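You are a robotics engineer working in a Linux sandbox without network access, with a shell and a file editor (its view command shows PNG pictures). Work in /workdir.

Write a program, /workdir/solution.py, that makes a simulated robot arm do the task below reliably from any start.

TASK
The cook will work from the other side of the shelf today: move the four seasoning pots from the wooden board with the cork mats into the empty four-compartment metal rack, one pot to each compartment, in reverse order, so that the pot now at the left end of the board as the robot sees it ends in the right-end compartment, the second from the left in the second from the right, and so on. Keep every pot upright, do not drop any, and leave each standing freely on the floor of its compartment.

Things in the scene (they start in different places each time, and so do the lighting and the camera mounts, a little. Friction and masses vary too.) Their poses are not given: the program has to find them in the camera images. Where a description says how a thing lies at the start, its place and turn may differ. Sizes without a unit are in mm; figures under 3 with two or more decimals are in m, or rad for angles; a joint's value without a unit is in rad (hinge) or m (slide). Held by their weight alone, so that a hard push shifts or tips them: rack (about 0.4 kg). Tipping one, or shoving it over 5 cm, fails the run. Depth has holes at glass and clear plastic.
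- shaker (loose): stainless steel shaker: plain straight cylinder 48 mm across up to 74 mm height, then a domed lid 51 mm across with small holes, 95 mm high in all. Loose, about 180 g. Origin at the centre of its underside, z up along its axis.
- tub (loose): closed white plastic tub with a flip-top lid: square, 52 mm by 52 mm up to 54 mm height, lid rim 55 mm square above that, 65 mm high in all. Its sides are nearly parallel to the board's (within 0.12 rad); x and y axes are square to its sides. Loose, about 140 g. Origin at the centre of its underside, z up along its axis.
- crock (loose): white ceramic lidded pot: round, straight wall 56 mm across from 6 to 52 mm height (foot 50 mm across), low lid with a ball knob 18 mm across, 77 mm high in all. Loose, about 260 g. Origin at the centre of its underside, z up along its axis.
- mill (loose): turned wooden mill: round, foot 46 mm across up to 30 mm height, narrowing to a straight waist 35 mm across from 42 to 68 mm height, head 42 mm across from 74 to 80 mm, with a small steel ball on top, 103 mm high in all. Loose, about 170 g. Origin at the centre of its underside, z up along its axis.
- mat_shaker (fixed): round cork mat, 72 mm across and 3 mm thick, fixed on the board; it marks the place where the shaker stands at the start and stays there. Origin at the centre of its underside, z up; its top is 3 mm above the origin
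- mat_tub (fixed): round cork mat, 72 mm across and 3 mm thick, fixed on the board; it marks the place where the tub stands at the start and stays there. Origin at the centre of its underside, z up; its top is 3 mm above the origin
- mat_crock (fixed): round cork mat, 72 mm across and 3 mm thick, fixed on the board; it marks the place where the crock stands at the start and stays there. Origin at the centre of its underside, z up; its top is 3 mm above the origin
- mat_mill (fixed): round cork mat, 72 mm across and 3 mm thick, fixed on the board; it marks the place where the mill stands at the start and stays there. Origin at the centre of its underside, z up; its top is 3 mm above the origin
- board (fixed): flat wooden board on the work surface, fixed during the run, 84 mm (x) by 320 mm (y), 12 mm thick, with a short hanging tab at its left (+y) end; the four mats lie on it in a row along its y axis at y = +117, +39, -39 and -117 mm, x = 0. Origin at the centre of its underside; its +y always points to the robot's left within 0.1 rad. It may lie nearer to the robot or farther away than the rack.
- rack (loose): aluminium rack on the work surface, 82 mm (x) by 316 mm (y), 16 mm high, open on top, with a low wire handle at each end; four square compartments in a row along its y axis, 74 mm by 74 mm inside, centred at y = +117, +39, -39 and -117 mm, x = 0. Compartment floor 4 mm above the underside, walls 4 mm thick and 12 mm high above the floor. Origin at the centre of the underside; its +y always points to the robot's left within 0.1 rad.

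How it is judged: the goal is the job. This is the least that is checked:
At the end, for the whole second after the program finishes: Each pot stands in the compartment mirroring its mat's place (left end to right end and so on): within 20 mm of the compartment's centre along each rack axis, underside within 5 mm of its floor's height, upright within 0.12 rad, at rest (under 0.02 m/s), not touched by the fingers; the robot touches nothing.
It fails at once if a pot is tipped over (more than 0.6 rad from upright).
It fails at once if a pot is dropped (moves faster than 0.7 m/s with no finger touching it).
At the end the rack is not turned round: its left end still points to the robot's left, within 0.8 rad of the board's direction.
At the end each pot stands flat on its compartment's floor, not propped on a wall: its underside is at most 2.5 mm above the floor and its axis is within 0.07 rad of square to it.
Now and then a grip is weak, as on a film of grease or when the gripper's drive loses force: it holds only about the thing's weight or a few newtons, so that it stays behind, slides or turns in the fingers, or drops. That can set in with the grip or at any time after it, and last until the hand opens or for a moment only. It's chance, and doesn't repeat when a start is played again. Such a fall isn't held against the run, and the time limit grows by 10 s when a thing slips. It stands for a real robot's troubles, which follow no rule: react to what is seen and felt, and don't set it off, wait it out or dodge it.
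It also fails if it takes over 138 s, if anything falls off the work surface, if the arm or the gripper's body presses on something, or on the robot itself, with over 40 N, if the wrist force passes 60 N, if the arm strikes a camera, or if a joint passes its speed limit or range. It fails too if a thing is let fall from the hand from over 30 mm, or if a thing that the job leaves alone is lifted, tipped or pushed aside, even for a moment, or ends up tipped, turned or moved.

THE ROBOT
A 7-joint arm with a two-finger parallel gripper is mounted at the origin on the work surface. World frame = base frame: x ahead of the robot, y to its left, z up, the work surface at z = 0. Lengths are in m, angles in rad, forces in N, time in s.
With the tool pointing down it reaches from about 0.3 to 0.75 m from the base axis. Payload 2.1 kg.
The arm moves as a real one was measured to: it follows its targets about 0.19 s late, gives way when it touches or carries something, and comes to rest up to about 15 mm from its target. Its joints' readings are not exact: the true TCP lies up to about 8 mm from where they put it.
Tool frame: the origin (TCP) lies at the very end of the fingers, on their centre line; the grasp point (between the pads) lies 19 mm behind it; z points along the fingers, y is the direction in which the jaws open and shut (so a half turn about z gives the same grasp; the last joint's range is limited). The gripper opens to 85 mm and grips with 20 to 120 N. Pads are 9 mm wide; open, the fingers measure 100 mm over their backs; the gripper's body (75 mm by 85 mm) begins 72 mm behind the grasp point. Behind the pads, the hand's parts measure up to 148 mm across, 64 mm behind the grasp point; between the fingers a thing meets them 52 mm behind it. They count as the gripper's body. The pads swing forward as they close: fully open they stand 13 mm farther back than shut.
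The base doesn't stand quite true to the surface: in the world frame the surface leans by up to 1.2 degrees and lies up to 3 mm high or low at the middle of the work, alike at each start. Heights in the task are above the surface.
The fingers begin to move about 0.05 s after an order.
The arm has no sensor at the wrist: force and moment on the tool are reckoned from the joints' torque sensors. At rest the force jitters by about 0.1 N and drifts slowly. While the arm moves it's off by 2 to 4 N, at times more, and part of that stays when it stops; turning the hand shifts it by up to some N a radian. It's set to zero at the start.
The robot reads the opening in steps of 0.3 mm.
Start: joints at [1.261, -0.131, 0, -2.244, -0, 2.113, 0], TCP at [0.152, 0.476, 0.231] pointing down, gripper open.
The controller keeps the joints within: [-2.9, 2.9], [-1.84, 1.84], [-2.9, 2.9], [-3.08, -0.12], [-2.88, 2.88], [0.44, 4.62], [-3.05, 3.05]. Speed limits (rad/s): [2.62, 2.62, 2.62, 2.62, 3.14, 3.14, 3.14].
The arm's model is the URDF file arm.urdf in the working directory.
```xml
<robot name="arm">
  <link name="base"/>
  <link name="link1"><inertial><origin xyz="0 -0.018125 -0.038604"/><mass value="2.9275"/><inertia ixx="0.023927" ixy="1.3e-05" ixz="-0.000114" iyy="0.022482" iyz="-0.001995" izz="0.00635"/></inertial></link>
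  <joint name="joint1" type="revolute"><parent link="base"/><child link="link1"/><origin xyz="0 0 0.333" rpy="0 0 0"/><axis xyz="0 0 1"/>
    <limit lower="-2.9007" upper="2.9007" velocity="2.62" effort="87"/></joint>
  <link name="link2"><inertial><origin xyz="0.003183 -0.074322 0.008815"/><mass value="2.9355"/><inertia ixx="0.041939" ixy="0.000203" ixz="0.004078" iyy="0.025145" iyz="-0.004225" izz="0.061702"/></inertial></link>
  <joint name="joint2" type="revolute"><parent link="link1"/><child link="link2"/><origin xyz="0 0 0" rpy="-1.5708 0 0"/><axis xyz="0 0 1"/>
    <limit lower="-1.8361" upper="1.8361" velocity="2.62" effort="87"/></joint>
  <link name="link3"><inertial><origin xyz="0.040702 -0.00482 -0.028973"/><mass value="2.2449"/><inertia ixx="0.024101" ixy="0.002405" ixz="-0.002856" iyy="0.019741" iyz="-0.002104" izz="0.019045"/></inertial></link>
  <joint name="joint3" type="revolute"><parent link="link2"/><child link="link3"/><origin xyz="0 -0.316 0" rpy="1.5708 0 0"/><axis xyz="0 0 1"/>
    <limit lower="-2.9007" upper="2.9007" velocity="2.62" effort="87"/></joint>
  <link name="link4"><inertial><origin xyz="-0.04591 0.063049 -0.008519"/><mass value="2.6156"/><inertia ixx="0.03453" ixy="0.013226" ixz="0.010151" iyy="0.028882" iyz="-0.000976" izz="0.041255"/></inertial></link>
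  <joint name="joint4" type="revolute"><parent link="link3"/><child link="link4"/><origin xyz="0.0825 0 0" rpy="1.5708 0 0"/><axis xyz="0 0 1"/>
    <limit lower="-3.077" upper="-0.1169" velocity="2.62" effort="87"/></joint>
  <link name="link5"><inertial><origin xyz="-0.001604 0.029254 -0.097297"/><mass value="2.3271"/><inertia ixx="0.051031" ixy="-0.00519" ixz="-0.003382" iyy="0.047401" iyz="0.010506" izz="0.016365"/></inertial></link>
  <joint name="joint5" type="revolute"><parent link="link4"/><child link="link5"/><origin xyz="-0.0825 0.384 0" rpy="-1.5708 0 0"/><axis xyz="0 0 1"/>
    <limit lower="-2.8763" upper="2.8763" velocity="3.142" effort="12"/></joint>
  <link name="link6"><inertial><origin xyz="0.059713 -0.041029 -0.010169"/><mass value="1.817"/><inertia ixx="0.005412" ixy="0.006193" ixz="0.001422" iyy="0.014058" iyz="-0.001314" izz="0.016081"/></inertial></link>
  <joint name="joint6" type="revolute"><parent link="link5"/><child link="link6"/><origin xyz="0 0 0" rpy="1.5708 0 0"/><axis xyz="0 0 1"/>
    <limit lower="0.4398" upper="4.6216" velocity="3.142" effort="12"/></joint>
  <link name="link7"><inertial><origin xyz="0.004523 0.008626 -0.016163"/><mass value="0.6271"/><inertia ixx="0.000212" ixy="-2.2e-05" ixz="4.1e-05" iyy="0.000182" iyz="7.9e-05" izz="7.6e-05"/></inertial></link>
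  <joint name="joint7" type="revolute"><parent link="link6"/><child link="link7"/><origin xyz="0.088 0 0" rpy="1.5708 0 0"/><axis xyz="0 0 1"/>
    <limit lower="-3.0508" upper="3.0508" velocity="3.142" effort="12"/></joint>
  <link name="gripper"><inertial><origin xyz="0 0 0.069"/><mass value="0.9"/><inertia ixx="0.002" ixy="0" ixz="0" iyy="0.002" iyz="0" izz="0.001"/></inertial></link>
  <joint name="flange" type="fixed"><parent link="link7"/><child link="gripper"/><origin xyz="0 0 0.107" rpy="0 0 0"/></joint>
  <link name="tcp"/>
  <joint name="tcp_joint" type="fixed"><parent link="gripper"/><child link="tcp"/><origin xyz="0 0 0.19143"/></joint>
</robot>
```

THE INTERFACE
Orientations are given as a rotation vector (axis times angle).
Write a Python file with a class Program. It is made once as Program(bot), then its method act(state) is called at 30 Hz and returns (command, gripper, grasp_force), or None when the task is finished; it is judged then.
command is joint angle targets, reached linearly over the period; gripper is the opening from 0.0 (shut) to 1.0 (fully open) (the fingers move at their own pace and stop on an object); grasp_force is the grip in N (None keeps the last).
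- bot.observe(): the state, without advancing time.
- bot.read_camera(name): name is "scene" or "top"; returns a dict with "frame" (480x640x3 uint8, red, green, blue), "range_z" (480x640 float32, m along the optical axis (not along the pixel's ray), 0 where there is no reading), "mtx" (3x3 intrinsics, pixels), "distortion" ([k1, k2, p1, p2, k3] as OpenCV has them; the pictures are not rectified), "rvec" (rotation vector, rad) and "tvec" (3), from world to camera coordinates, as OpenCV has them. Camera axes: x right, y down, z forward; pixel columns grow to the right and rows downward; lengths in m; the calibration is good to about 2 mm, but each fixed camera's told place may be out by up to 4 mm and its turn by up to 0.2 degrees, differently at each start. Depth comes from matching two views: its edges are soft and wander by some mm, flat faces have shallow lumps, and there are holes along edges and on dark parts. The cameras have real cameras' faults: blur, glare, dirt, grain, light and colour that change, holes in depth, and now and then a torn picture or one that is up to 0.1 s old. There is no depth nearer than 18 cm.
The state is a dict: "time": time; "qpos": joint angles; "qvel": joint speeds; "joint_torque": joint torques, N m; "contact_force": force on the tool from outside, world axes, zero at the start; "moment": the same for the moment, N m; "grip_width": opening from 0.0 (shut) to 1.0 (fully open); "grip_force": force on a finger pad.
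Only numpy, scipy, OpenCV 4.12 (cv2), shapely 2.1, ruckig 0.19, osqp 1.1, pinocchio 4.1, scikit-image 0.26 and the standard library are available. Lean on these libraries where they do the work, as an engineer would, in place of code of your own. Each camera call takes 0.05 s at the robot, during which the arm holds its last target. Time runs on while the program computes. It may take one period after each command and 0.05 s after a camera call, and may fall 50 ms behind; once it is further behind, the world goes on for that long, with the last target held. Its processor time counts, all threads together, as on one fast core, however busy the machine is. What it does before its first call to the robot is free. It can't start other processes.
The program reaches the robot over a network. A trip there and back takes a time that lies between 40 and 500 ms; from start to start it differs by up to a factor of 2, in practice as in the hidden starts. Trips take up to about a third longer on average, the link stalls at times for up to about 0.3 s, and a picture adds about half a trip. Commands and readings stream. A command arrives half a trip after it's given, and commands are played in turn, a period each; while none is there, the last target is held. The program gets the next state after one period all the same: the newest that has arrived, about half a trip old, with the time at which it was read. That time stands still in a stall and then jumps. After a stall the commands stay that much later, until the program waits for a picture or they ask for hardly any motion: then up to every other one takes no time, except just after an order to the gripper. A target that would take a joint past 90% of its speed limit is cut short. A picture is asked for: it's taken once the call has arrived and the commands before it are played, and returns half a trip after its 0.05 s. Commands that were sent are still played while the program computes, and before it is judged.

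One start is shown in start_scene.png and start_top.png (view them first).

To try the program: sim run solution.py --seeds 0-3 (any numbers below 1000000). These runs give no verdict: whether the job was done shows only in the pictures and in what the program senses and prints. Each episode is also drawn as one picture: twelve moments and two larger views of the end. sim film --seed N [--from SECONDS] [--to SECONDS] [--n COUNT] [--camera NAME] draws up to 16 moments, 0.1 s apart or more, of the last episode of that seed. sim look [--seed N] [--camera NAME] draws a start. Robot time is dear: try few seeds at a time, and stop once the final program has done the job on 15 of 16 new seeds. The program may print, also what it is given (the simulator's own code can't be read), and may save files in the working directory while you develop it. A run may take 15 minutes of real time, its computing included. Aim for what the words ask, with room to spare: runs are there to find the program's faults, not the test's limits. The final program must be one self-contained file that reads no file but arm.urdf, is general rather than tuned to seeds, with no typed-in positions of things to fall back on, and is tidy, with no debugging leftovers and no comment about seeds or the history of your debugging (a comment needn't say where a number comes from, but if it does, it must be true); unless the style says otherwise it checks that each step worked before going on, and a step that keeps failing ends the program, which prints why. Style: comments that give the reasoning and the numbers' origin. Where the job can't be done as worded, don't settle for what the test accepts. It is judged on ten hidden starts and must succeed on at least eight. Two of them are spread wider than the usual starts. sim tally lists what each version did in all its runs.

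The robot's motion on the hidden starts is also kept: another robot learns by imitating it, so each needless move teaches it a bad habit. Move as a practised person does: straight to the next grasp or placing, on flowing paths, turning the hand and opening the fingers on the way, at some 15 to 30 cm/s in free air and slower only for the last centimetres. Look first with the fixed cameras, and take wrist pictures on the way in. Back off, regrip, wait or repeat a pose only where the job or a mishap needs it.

View /workdir/start_scene.png

View /workdir/start_top.png

```bash
cd /workdir; ls -la; sim --help; sim run --help; sim look --help; sim film --help; nproc; python3 -V
```

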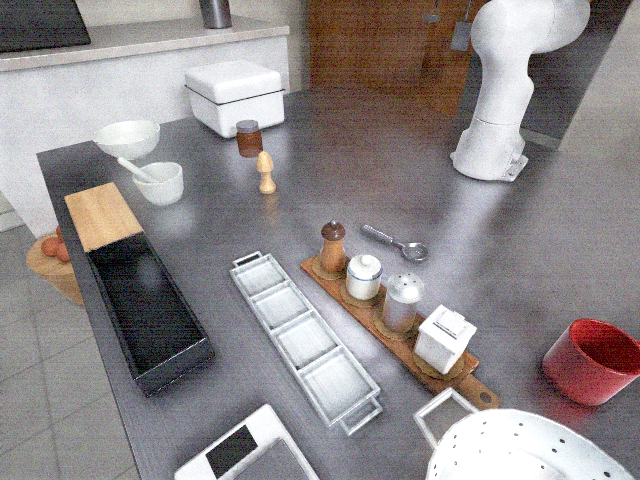

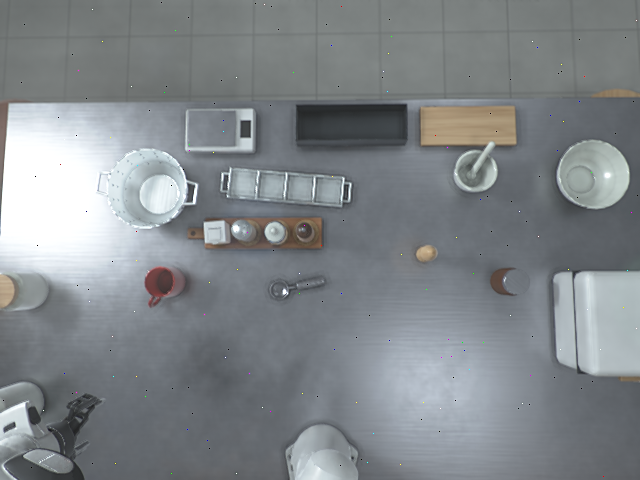

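```text
total 936
drwxr-xr-x  3 agent agent   4096 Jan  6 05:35 .
drwxr-xr-x 23 root  root    4096 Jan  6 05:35 ..
-rw-r--r--  1 agent agent   3549 Jan  1  1970 arm.urdf
drwxr-xr-x  2 agent agent   4096 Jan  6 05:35 pics
-rw-r--r--  1 agent agent 668770 Jan  1  1970 start_scene.png
-rw-r--r--  1 agent agent 269448 Jan  1  1970 start_top.png
usage: sim [-h] {run,look,film,tally} ...

positional arguments:
  {run,look,film,tally}

options:
  -h, --help            show this help message and exit
usage: sim run [-h] [--seeds SEEDS] [--film] program

positional arguments:
  program

options:
  -h, --help     show this help message and exit
  --seeds SEEDS
  --film
usage: sim look [-h] [--seed SEED] [--camera CAMERA]

options:
  -h, --help       show this help message and exit
  --seed SEED
  --camera CAMERA
usage: sim film [-h] [--seed SEED] [--from START] [--to STOP] [--n N]
                [--camera CAMERA]

options:
  -h, --help       show this help message and exit
  --seed SEED
  --from START
  --to STOP
  --n N
  --camera CAMERA
4
Python 3.13.15
```

```bash
cd /workdir; mkdir -p data; cat > cap.py <<'E'
import numpy as np, pickle, time, os
class Program:
    def __init__(s,bot):
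        s.bot=bot
    def act(s,st):
        out=[]
        for n in ['top','scene','top','scene','top','scene']:
            c=s.bot.read_camera(n); out.append((n,c,s.bot.observe()['time']))
        f='data/cap_%d.pkl'%(time.time_ns())
        pickle.dump((st,out),open(f,'wb'))
        print(f,[o[2] for o in out]); 
        return None
E
time sim run cap.py --seeds 0-11; ls data pics
```

```text
seed 0: ran (2.32 s)
  peaks (forces smoothed over 0.04 s; joint_speed as a share of its limit): {'wrist_N': 0.03, 'joint_speed': 0.0}
  printed:
    data/cap_1799213848085174395.pkl [0.1167, 0.2667, 0.4417, 0.5833, 0.8083, 0.9833]
seed 1: ran (2.38 s)
  peaks (forces smoothed over 0.04 s; joint_speed as a share of its limit): {'wrist_N': 0.03, 'joint_speed': 0.0}
  printed:
    data/cap_1799213848114824396.pkl [0.1333, 0.3417, 0.5, 0.6833, 0.8667, 1.05]
seed 2: ran (2.44 s)
  peaks (forces smoothed over 0.04 s; joint_speed as a share of its limit): {'wrist_N': 0.03, 'joint_speed': 0.0}
  printed:
    data/cap_1799213848052111161.pkl [0.225, 0.4, 0.5833, 0.7417, 0.925, 1.0917]
seed 3: ran (2.12 s)
  peaks (forces smoothed over 0.04 s; joint_speed as a share of its limit): {'wrist_N': 0.03, 'joint_speed': 0.0}
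  printed:
    data/cap_1799213847946406416.pkl [0.1, 0.2583, 0.3833, 0.5167, 0.6667, 0.7917]
seed 4: ran (2.23 s)
  peaks (forces smoothed over 0.04 s; joint_speed as a share of its limit): {'wrist_N': 0.03, 'joint_speed': 0.0}
  printed:
    data/cap_1799213853518038741.pkl [0.125, 0.2667, 0.4167, 0.5833, 0.7333, 0.9]
seed 5: ran (2.18 s)
  peaks (forces smoothed over 0.04 s; joint_speed as a share of its limit): {'wrist_N': 0.03, 'joint_speed': 0.0}
  printed:
    data/cap_1799213853445564799.pkl [0.0917, 0.375, 0.4917, 0.6083, 0.7417, 0.85]
seed 6: ran (2.23 s)
  peaks (forces smoothed over 0.04 s; joint_speed as a share of its limit): {'wrist_N': 0.03, 'joint_speed': 0.0}
  printed:
    data/cap_1799213853471999198.pkl [0.125, 0.275, 0.4333, 0.5917, 0.7417, 0.9]
seed 7: ran (2.12 s)
  peaks (forces smoothed over 0.04 s; joint_speed as a share of its limit): {'wrist_N': 0.03, 'joint_speed': 0.0}
  printed:
    data/cap_1799213853505014922.pkl [0.1083, 0.2583, 0.3833, 0.5083, 0.65, 0.7833]
seed 8: ran (2.07 s)
  peaks (forces smoothed over 0.04 s; joint_speed as a share of its limit): {'wrist_N': 0.03, 'joint_speed': 0.0}
  printed:
    data/cap_1799213858831353661.pkl [0.1083, 0.2417, 0.3667, 0.4917, 0.625, 0.75]
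seed 9: ran (2.18 s)
  peaks (forces smoothed over 0.04 s; joint_speed as a share of its limit): {'wrist_N': 0.03, 'joint_speed': 0.0}
  printed:
    data/cap_1799213858802420951.pkl [0.1167, 0.25, 0.3917, 0.5583, 0.6917, 0.8417]
seed 10: ran (2.24 s)
  peaks (forces smoothed over 0.04 s; joint_speed as a share of its limit): {'wrist_N': 0.03, 'joint_speed': 0.0}
  printed:
    data/cap_1799213858837588826.pkl [0.1167, 0.275, 0.4333, 0.5917, 0.7417, 0.9083]
seed 11: ran (2.33 s)
  peaks (forces smoothed over 0.04 s; joint_speed as a share of its limit): {'wrist_N': 0.03, 'joint_speed': 0.0}
  printed:
    data/cap_1799213859325244135.pkl [0.125, 0.2833, 0.4833, 0.675, 0.8333, 0.9917]
12 run
data:
cap_1799213847946406416.pkl
cap_1799213848052111161.pkl
cap_1799213848085174395.pkl
cap_1799213848114824396.pkl
cap_1799213853445564799.pkl
cap_1799213853471999198.pkl
cap_1799213853505014922.pkl
cap_1799213853518038741.pkl
cap_1799213858802420951.pkl
cap_1799213858831353661.pkl
cap_1799213858837588826.pkl
cap_1799213859325244135.pkl

pics:

real	0m17.092s
user	0m0.015s
sys	0m0.011s
```

```bash
cd /workdir/data; i=0; for k in 085174395 114824396 052111161 946406416 518038741 445564799 471999198 505014922 831353661 802420951 837588826 325244135; do mv cap_*$k.pkl s$i.pkl; i=$((i+1)); done; cd ..; ls data pics
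cat > v.py <<'E'
import pickle,numpy as np,cv2
np.set_printoptions(precision=4,suppress=True)
T=[];S=[]
for i in range(12):
    st,o=pickle.load(open(f'data/s{i}.pkl','rb'))
    if i==0: print(st)
    for n,c,t in o[:2]:
        R=cv2.Rodrigues(np.array(c['rvec']))[0]
        if i<4: print(n,c['mtx'].ravel(),c['distortion'],-R.T@c['tvec'],R[2])
    T.append(o[0][1]['frame']);S.append(o[1][1]['frame'])
g=lambda L:np.vstack([np.hstack(L[i:i+3]) for i in range(0,12,3)])[...,::-1]
cv2.imwrite('t.png',g(T));cv2.imwrite('s.png',g(S))
E
python3 v.py
```

View /workdir/t.png

View /workdir/s.png

```text
data:
s0.pkl
s1.pkl
s10.pkl
s11.pkl
s2.pkl
s3.pkl
s4.pkl
s5.pkl
s6.pkl
s7.pkl
s8.pkl
s9.pkl

pics:
{'time': 0.0, 'qpos': array([ 1.261 , -0.1301,  0.0001, -2.2439, -0.    ,  2.1124,  0.0001]), 'qvel': array([-0.0009, -0.0005, -0.0008, -0.    ,  0.0004,  0.0011,  0.0003]), 'joint_torque': array([ -0.3402, -26.5587,  -0.4588,  23.2362,   0.6785,   2.4122,
         0.0789]), 'contact_force': array([0., 0., 0.]), 'moment': array([-0.0038, -0.0025, -0.0057]), 'grip_force': 0.0, 'grip_width': 1.0002810304449647}
top [434.235   0.    321.485   0.    434.235 241.515   0.      0.      1.   ] [0. 0. 0. 0. 0.] [ 0.4765 -0.0291  1.1793] [ 0.0739  0.0008 -0.9973]
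scene [329.5111   0.     319.5      0.     329.5111 239.5      0.       0.
   1.    ] [-0.0091  0.0116  0.      0.      0.    ] [0.844  0.3851 0.4451] [-0.4575 -0.6181 -0.6393]
top [434.235   0.    321.485   0.    434.235 241.515   0.      0.      1.   ] [0. 0. 0. 0. 0.] [ 0.4617 -0.0194  1.2022] [ 0.0834  0.0029 -0.9965]
scene [329.5111   0.     319.5      0.     329.5111 239.5      0.       0.
   1.    ] [-0.0091  0.0116  0.      0.      0.    ] [0.8455 0.3632 0.4085] [-0.4917 -0.6059 -0.6254]
top [434.235   0.    321.485   0.    434.235 241.515   0.      0.      1.   ] [0. 0. 0. 0. 0.] [ 0.4714 -0.0015  1.2052] [ 0.0781 -0.0216 -0.9967]
scene [329.5111   0.     319.5      0.     329.5111 239.5      0.       0.
   1.    ] [-0.0091  0.0116  0.      0.      0.    ] [0.8638 0.3897 0.4326] [-0.4594 -0.6398 -0.6161]
top [434.235   0.    321.485   0.    434.235 241.515   0.      0.      1.   ] [0. 0. 0. 0. 0.] [ 0.4847 -0.0184  1.2063] [ 0.0487  0.0147 -0.9987]
scene [329.5111   0.     319.5      0.     329.5111 239.5      0.       0.
   1.    ] [-0.0091  0.0116  0.      0.      0.    ] [0.8624 0.3738 0.4337] [-0.4685 -0.6202 -0.6292]
```

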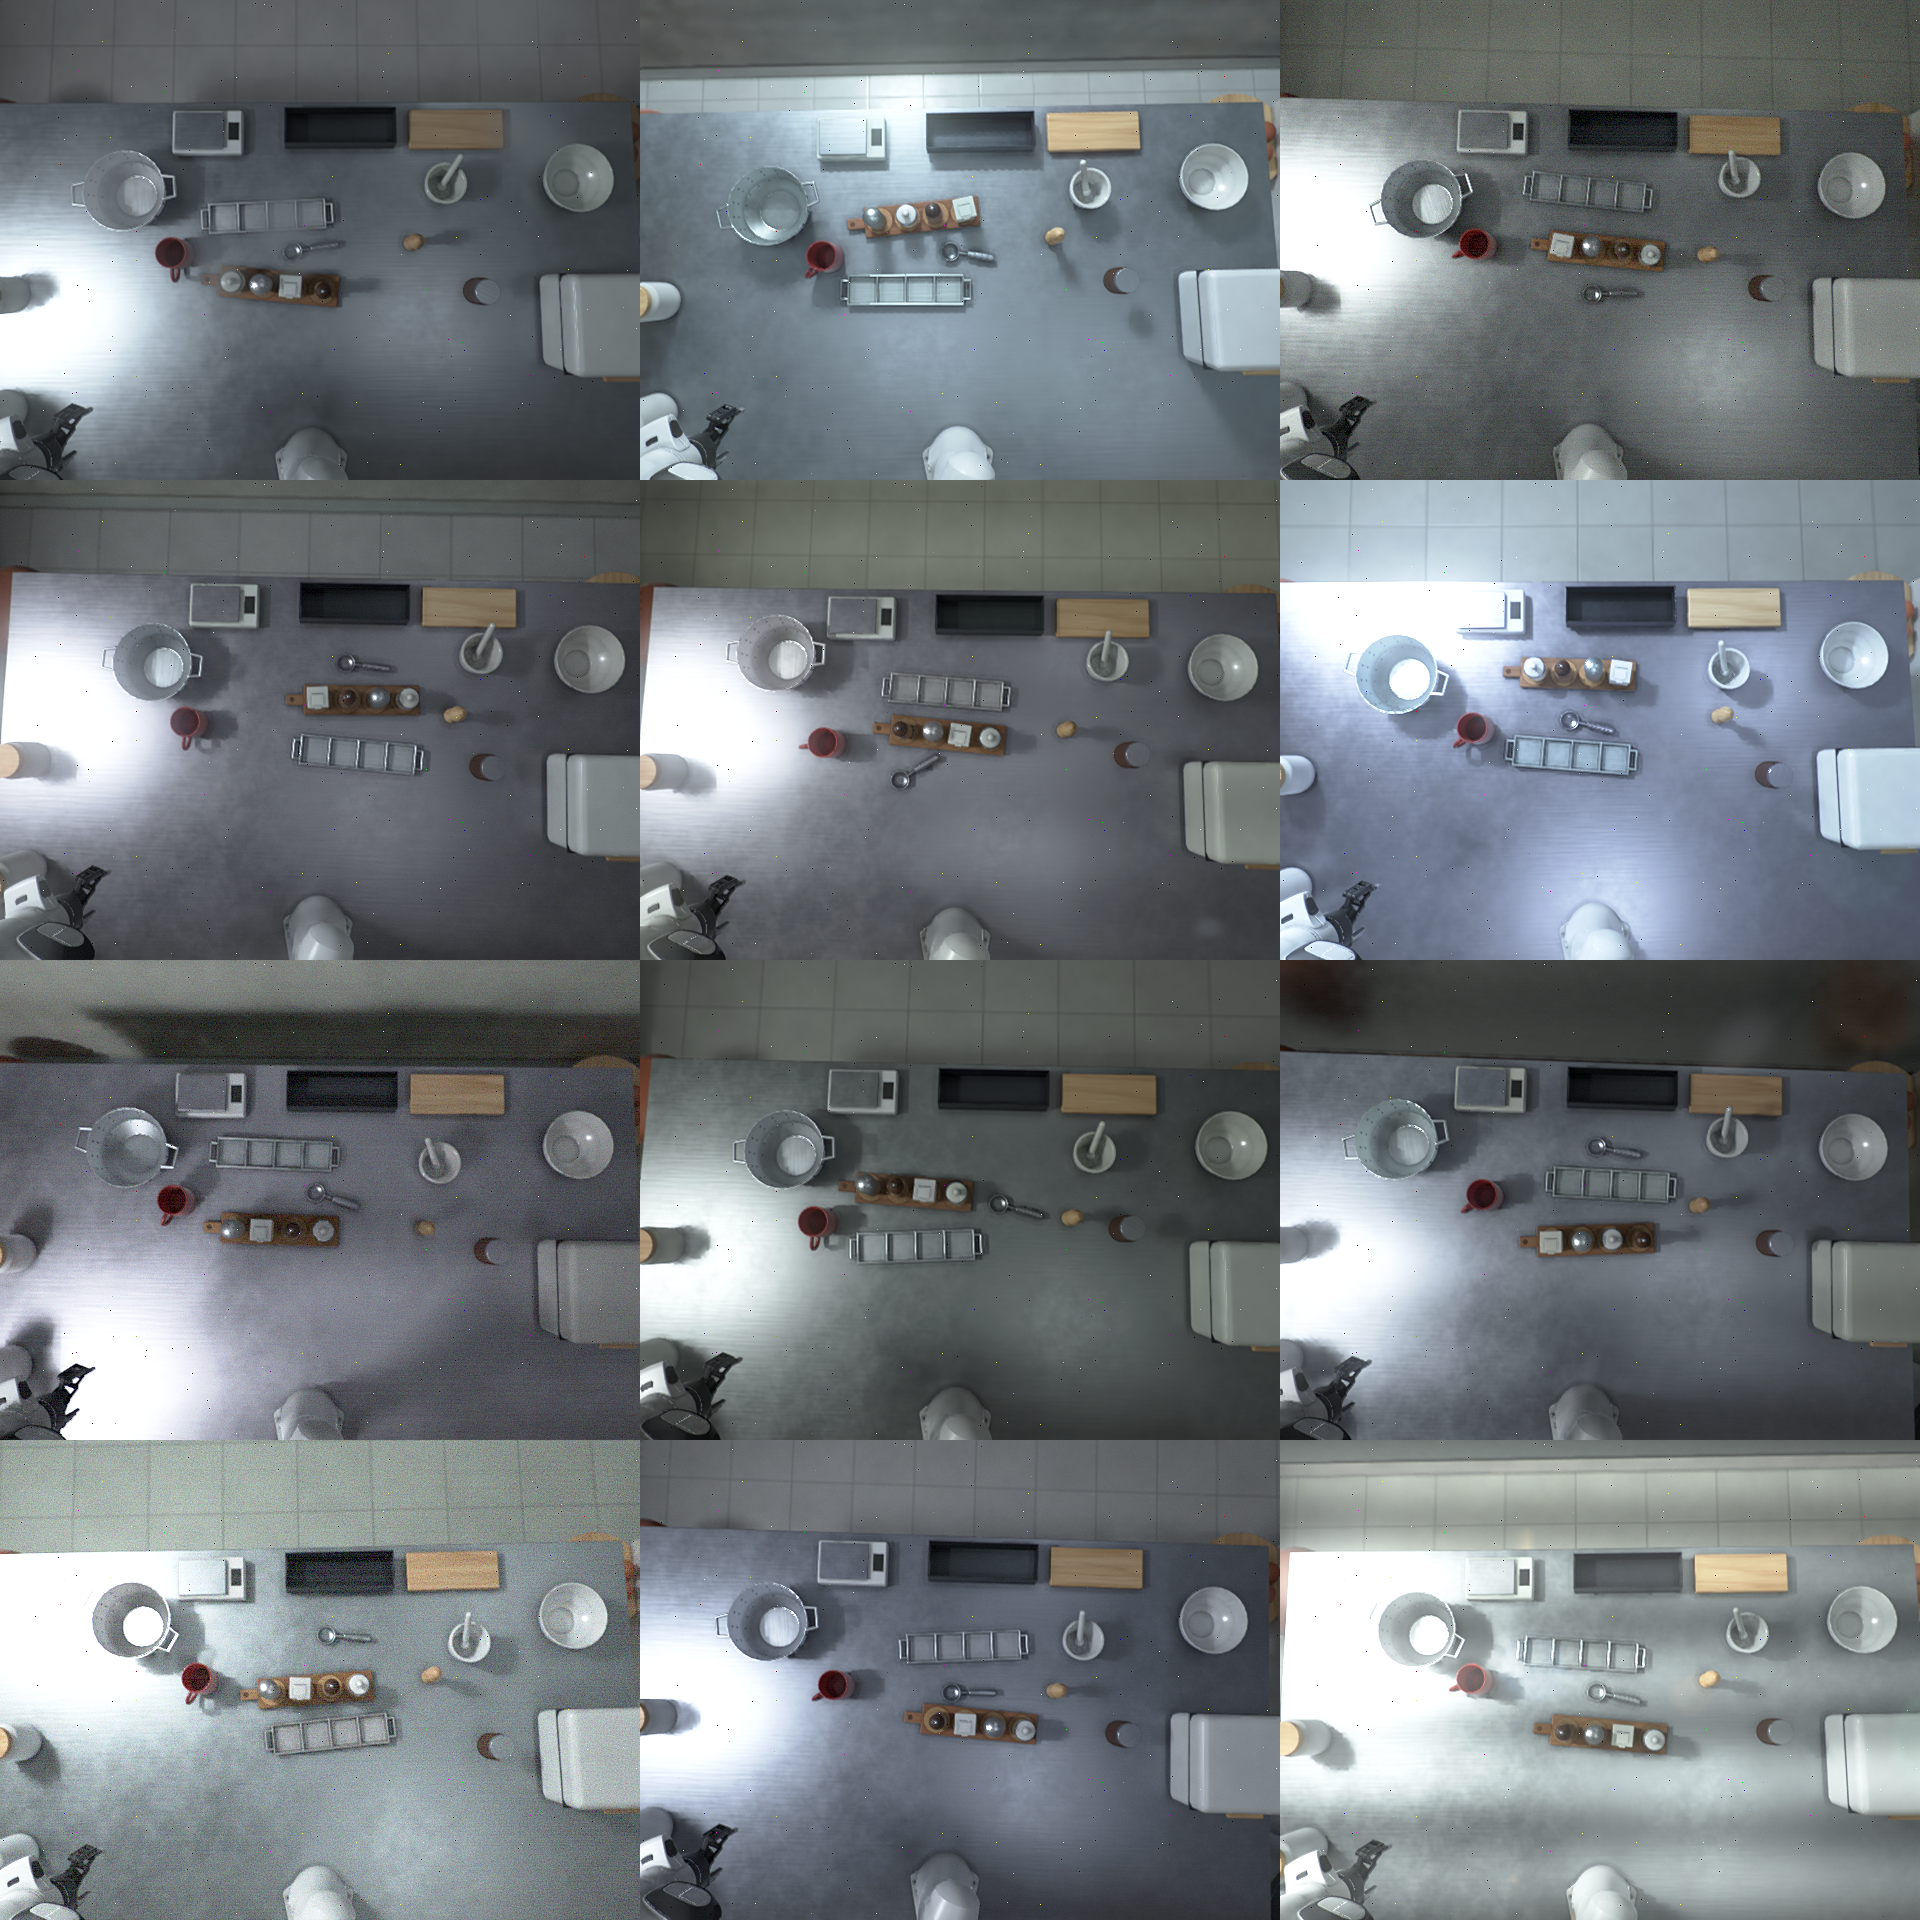

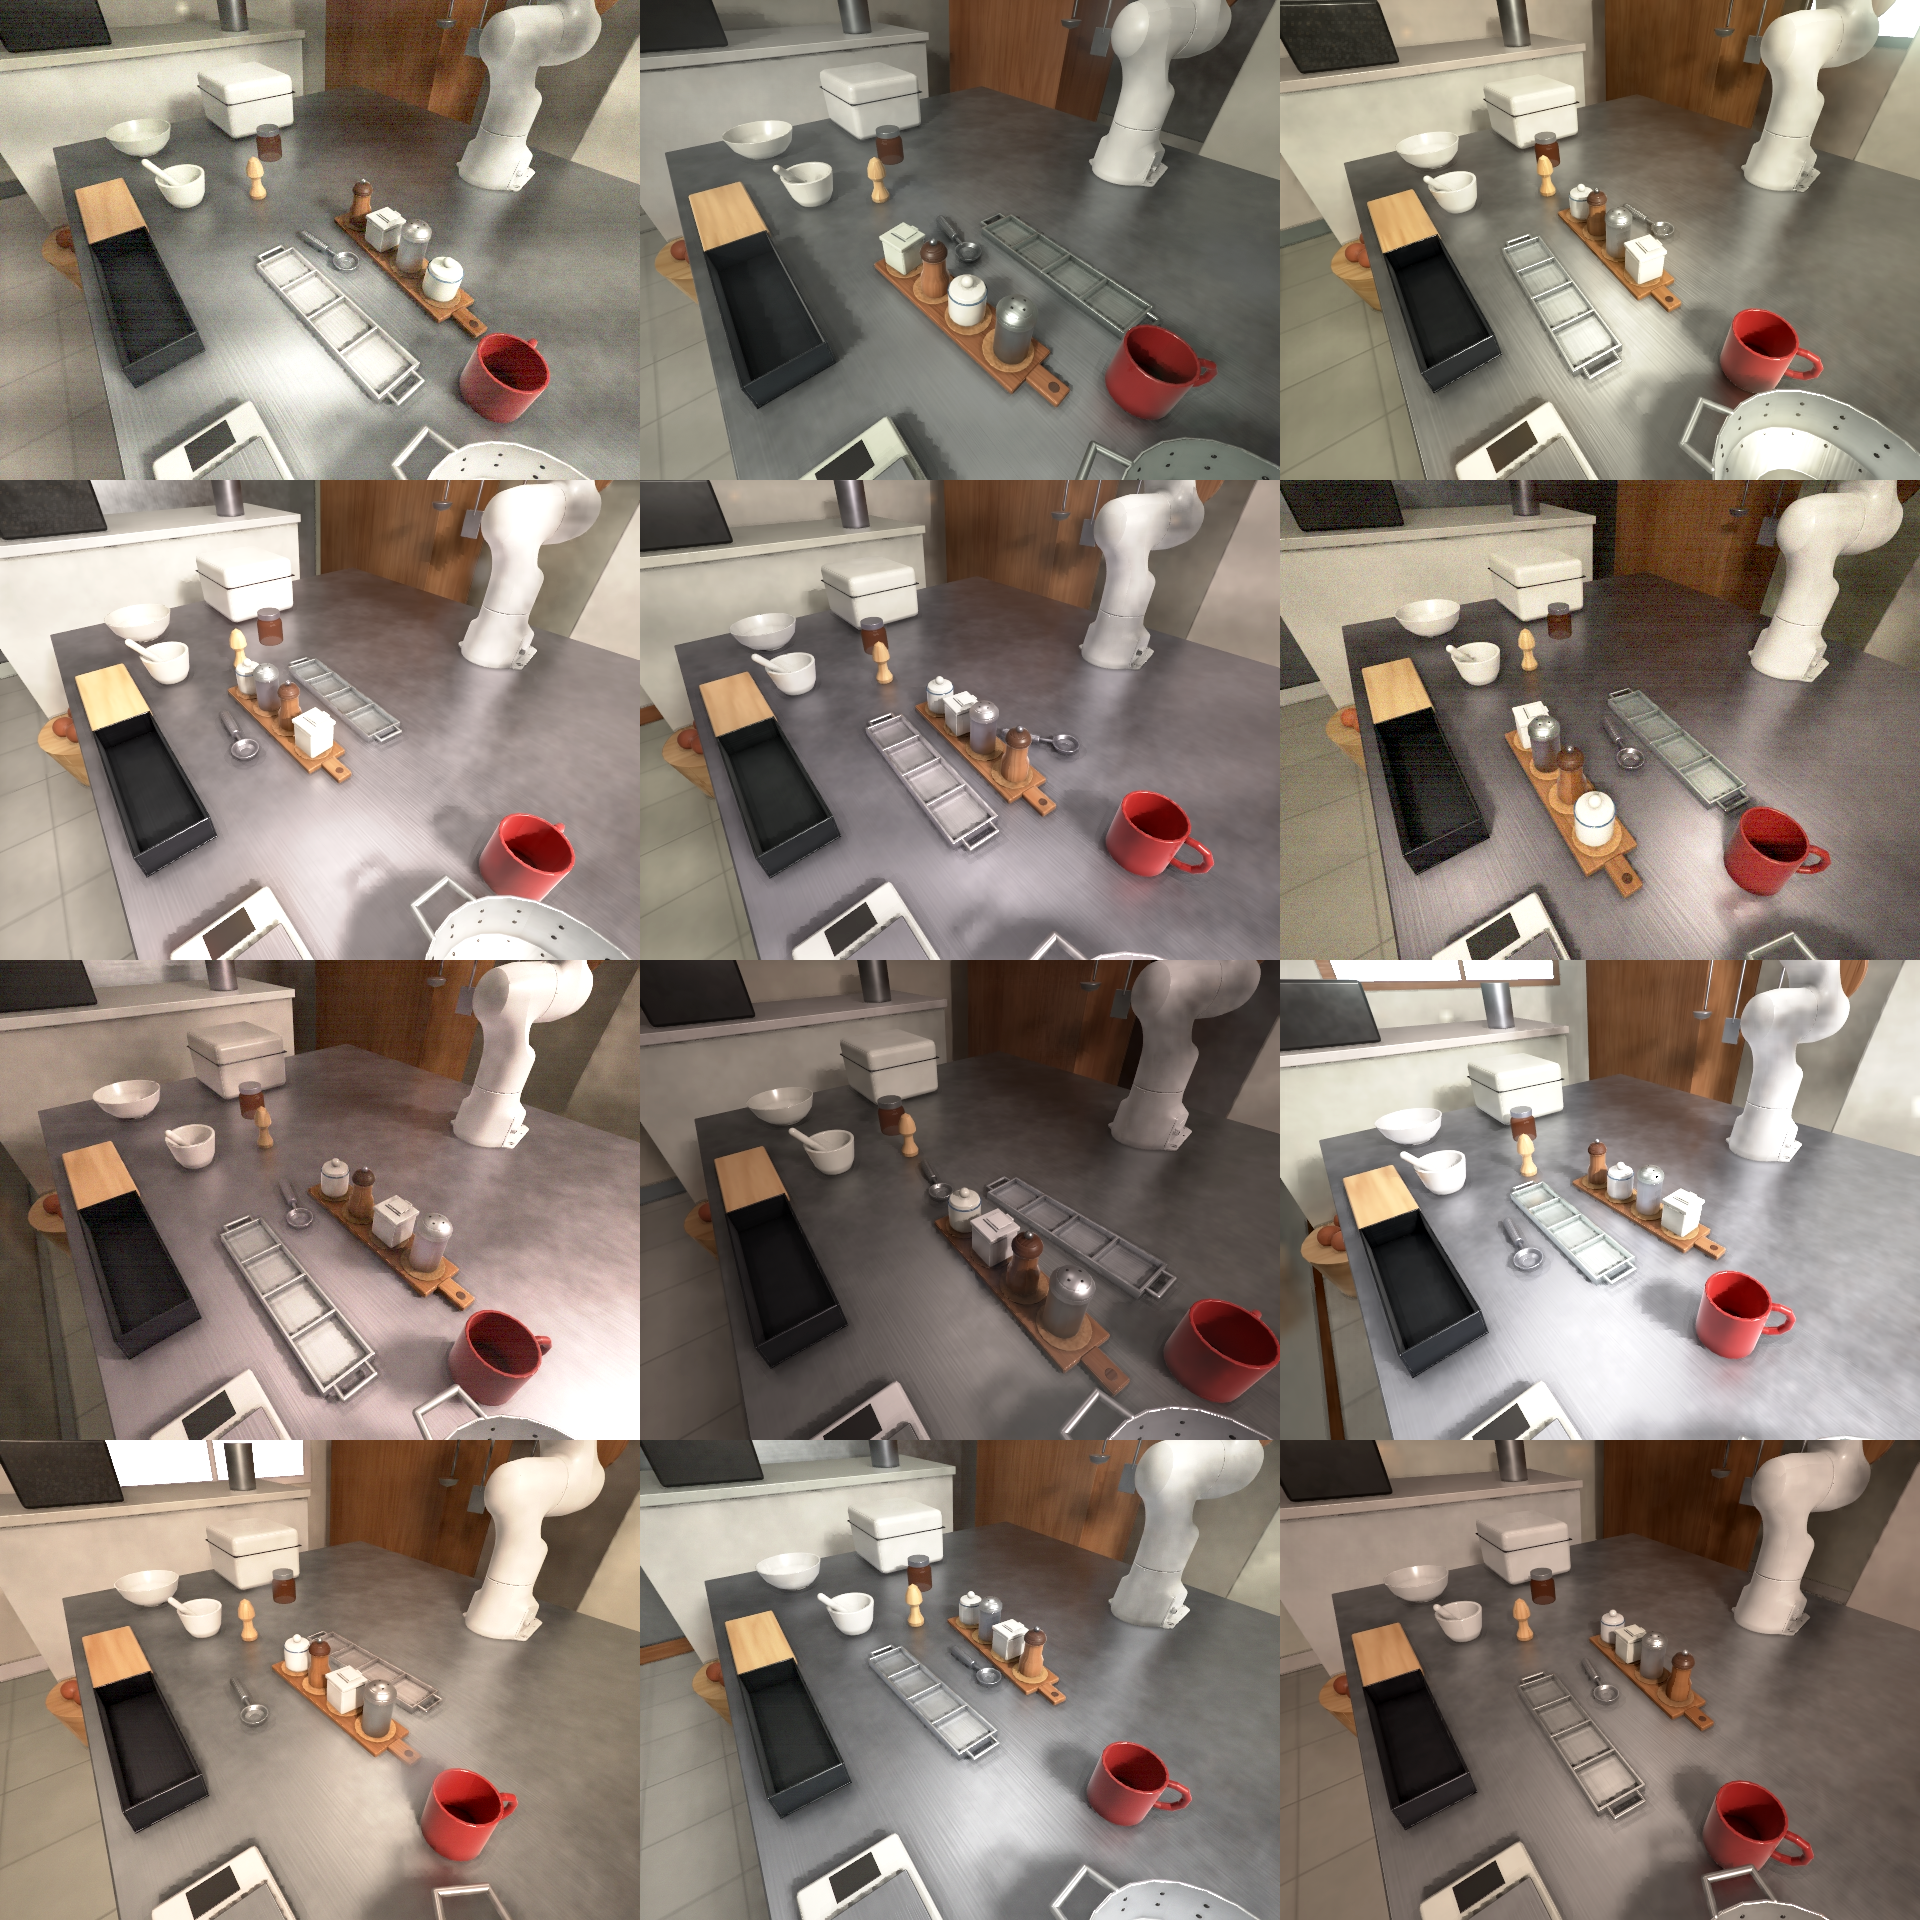

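```bash
cd /workdir; cat > c.py <<'E'
import pickle,numpy as np,cv2
np.set_printoptions(precision=4,suppress=True,linewidth=200)
def load(i):
    st,o=pickle.load(open(f'data/s{i}.pkl','rb'))
    return [c for n,c,t in o if n=='top'],[c for n,c,t in o if n=='scene']
def cloud(c):
    u,v=np.meshgrid(np.arange(640.),np.arange(480.))
    n=cv2.undistortPoints(np.stack([u,v],-1).reshape(-1,1,2),c['mtx'],np.array(c['distortion'])).reshape(480,640,2)
    d=c['range_z'];P=np.dstack([n*d[...,None],d]);R=cv2.Rodrigues(np.array(c['rvec']))[0]
    W=(P-c['tvec'])@R;W[d==0]=np.nan;return W
def plane(W):
    p=W.reshape(-1,3);p=p[(p[:,0]>.25)&(p[:,0]<.75)&(abs(p[:,1])<.35)&(abs(p[:,2])<.025)]
    A=np.c_[p[:,:2]-[.5,0],np.ones(len(p))];k=np.ones(len(p),bool)
    for t in[.01,.006,.004,.004]:
        w=np.linalg.lstsq(A[k],p[k,2],rcond=None)[0];r=p[:,2]-A@w;k=abs(r)<t
    return w,r[k].std()
E
cat > v.py <<'E'
from c import *
rows=[]
for i in range(12):
    T,S=load(i);row=[]
    for c in (T[0],T[1],S[0]):
        W=cloud(c);w,s=plane(W);print(i,w,round(s,4),end=' | ')
        h=W[...,2]-(W[...,0]-.5)*w[0]-W[...,1]*w[1]-w[2]
        im=cv2.applyColorMap((np.sqrt(np.clip(np.nan_to_num(h+.004)/.125,0,1))*255).astype('u1'),cv2.COLORMAP_TURBO);im[np.isnan(h)]=0
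        if c is not S[0]: im=cv2.resize(im[150:342,180:436],(640,480),interpolation=0)
        row.append(im)
    print();rows.append(np.hstack(row))
cv2.imwrite('t.png',np.vstack([rows[i] for i in(0,3,9,11)]))
E
python3 v.py
```

View /workdir/t.png

```text
0 [-0.0085  0.0059  0.0018] 0.0021 | 0 [-0.0083  0.006   0.0018] 0.0021 | 0 [-0.0144  0.0065  0.0036] 0.0015 | 
1 [-0.0102  0.0078  0.0031] 0.0021 | 1 [-0.0117  0.0081  0.0032] 0.0021 | 1 [-0.0111  0.0058 -0.0033] 0.0013 | 
2 [-0.0058  0.0035 -0.0007] 0.0021 | 2 [-0.0053  0.0034 -0.0007] 0.0021 | 2 [-0.009   0.0065 -0.0042] 0.0015 | 
3 [-0.0109  0.0006  0.0072] 0.0021 | 3 [-0.0102  0.0006  0.0071] 0.0021 | 3 [-0.0107  0.0013  0.0007] 0.0013 | 
4 [-0.0106  0.0036  0.0037] 0.0021 | 4 [-0.0104  0.0033  0.0037] 0.0021 | 4 [-0.012   0.0042  0.0031] 0.0014 | 
5 [-0.0101  0.0043  0.001 ] 0.0021 | 5 [-0.0108  0.0055  0.0008] 0.0021 | 5 [-0.0132  0.0019  0.    ] 0.0013 | 
6 [-0.0061  0.0011 -0.0005] 0.0021 | 6 [-0.0063  0.0008 -0.0002] 0.0021 | 6 [-0.0063  0.0035  0.0036] 0.0016 | 
7 [-0.0098  0.0043 -0.0039] 0.0021 | 7 [-0.0098  0.0047 -0.0039] 0.0021 | 7 [-0.0149  0.0042  0.0007] 0.0013 | 
8 [-0.01    0.0026 -0.0038] 0.0021 | 8 [-0.0103  0.0032 -0.0039] 0.0021 | 8 [-0.0091 -0.     -0.0012] 0.0013 | 
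9 [-0.0101  0.0033 -0.0018] 0.0021 | 9 [-0.0107  0.0036 -0.0018] 0.0021 | 9 [-0.0105  0.0062 -0.0034] 0.0012 | 
10 [-0.0115  0.0044  0.0081] 0.0021 | 10 [-0.0116  0.0048  0.008 ] 0.0021 | 10 [-0.0089  0.0033  0.    ] 0.0013 | 
11 [-0.011   0.0043  0.0046] 0.0021 | 11 [-0.0115  0.004   0.0046] 0.0021 | 11 [-0.0127  0.003  -0.0016] 0.0014 |
```

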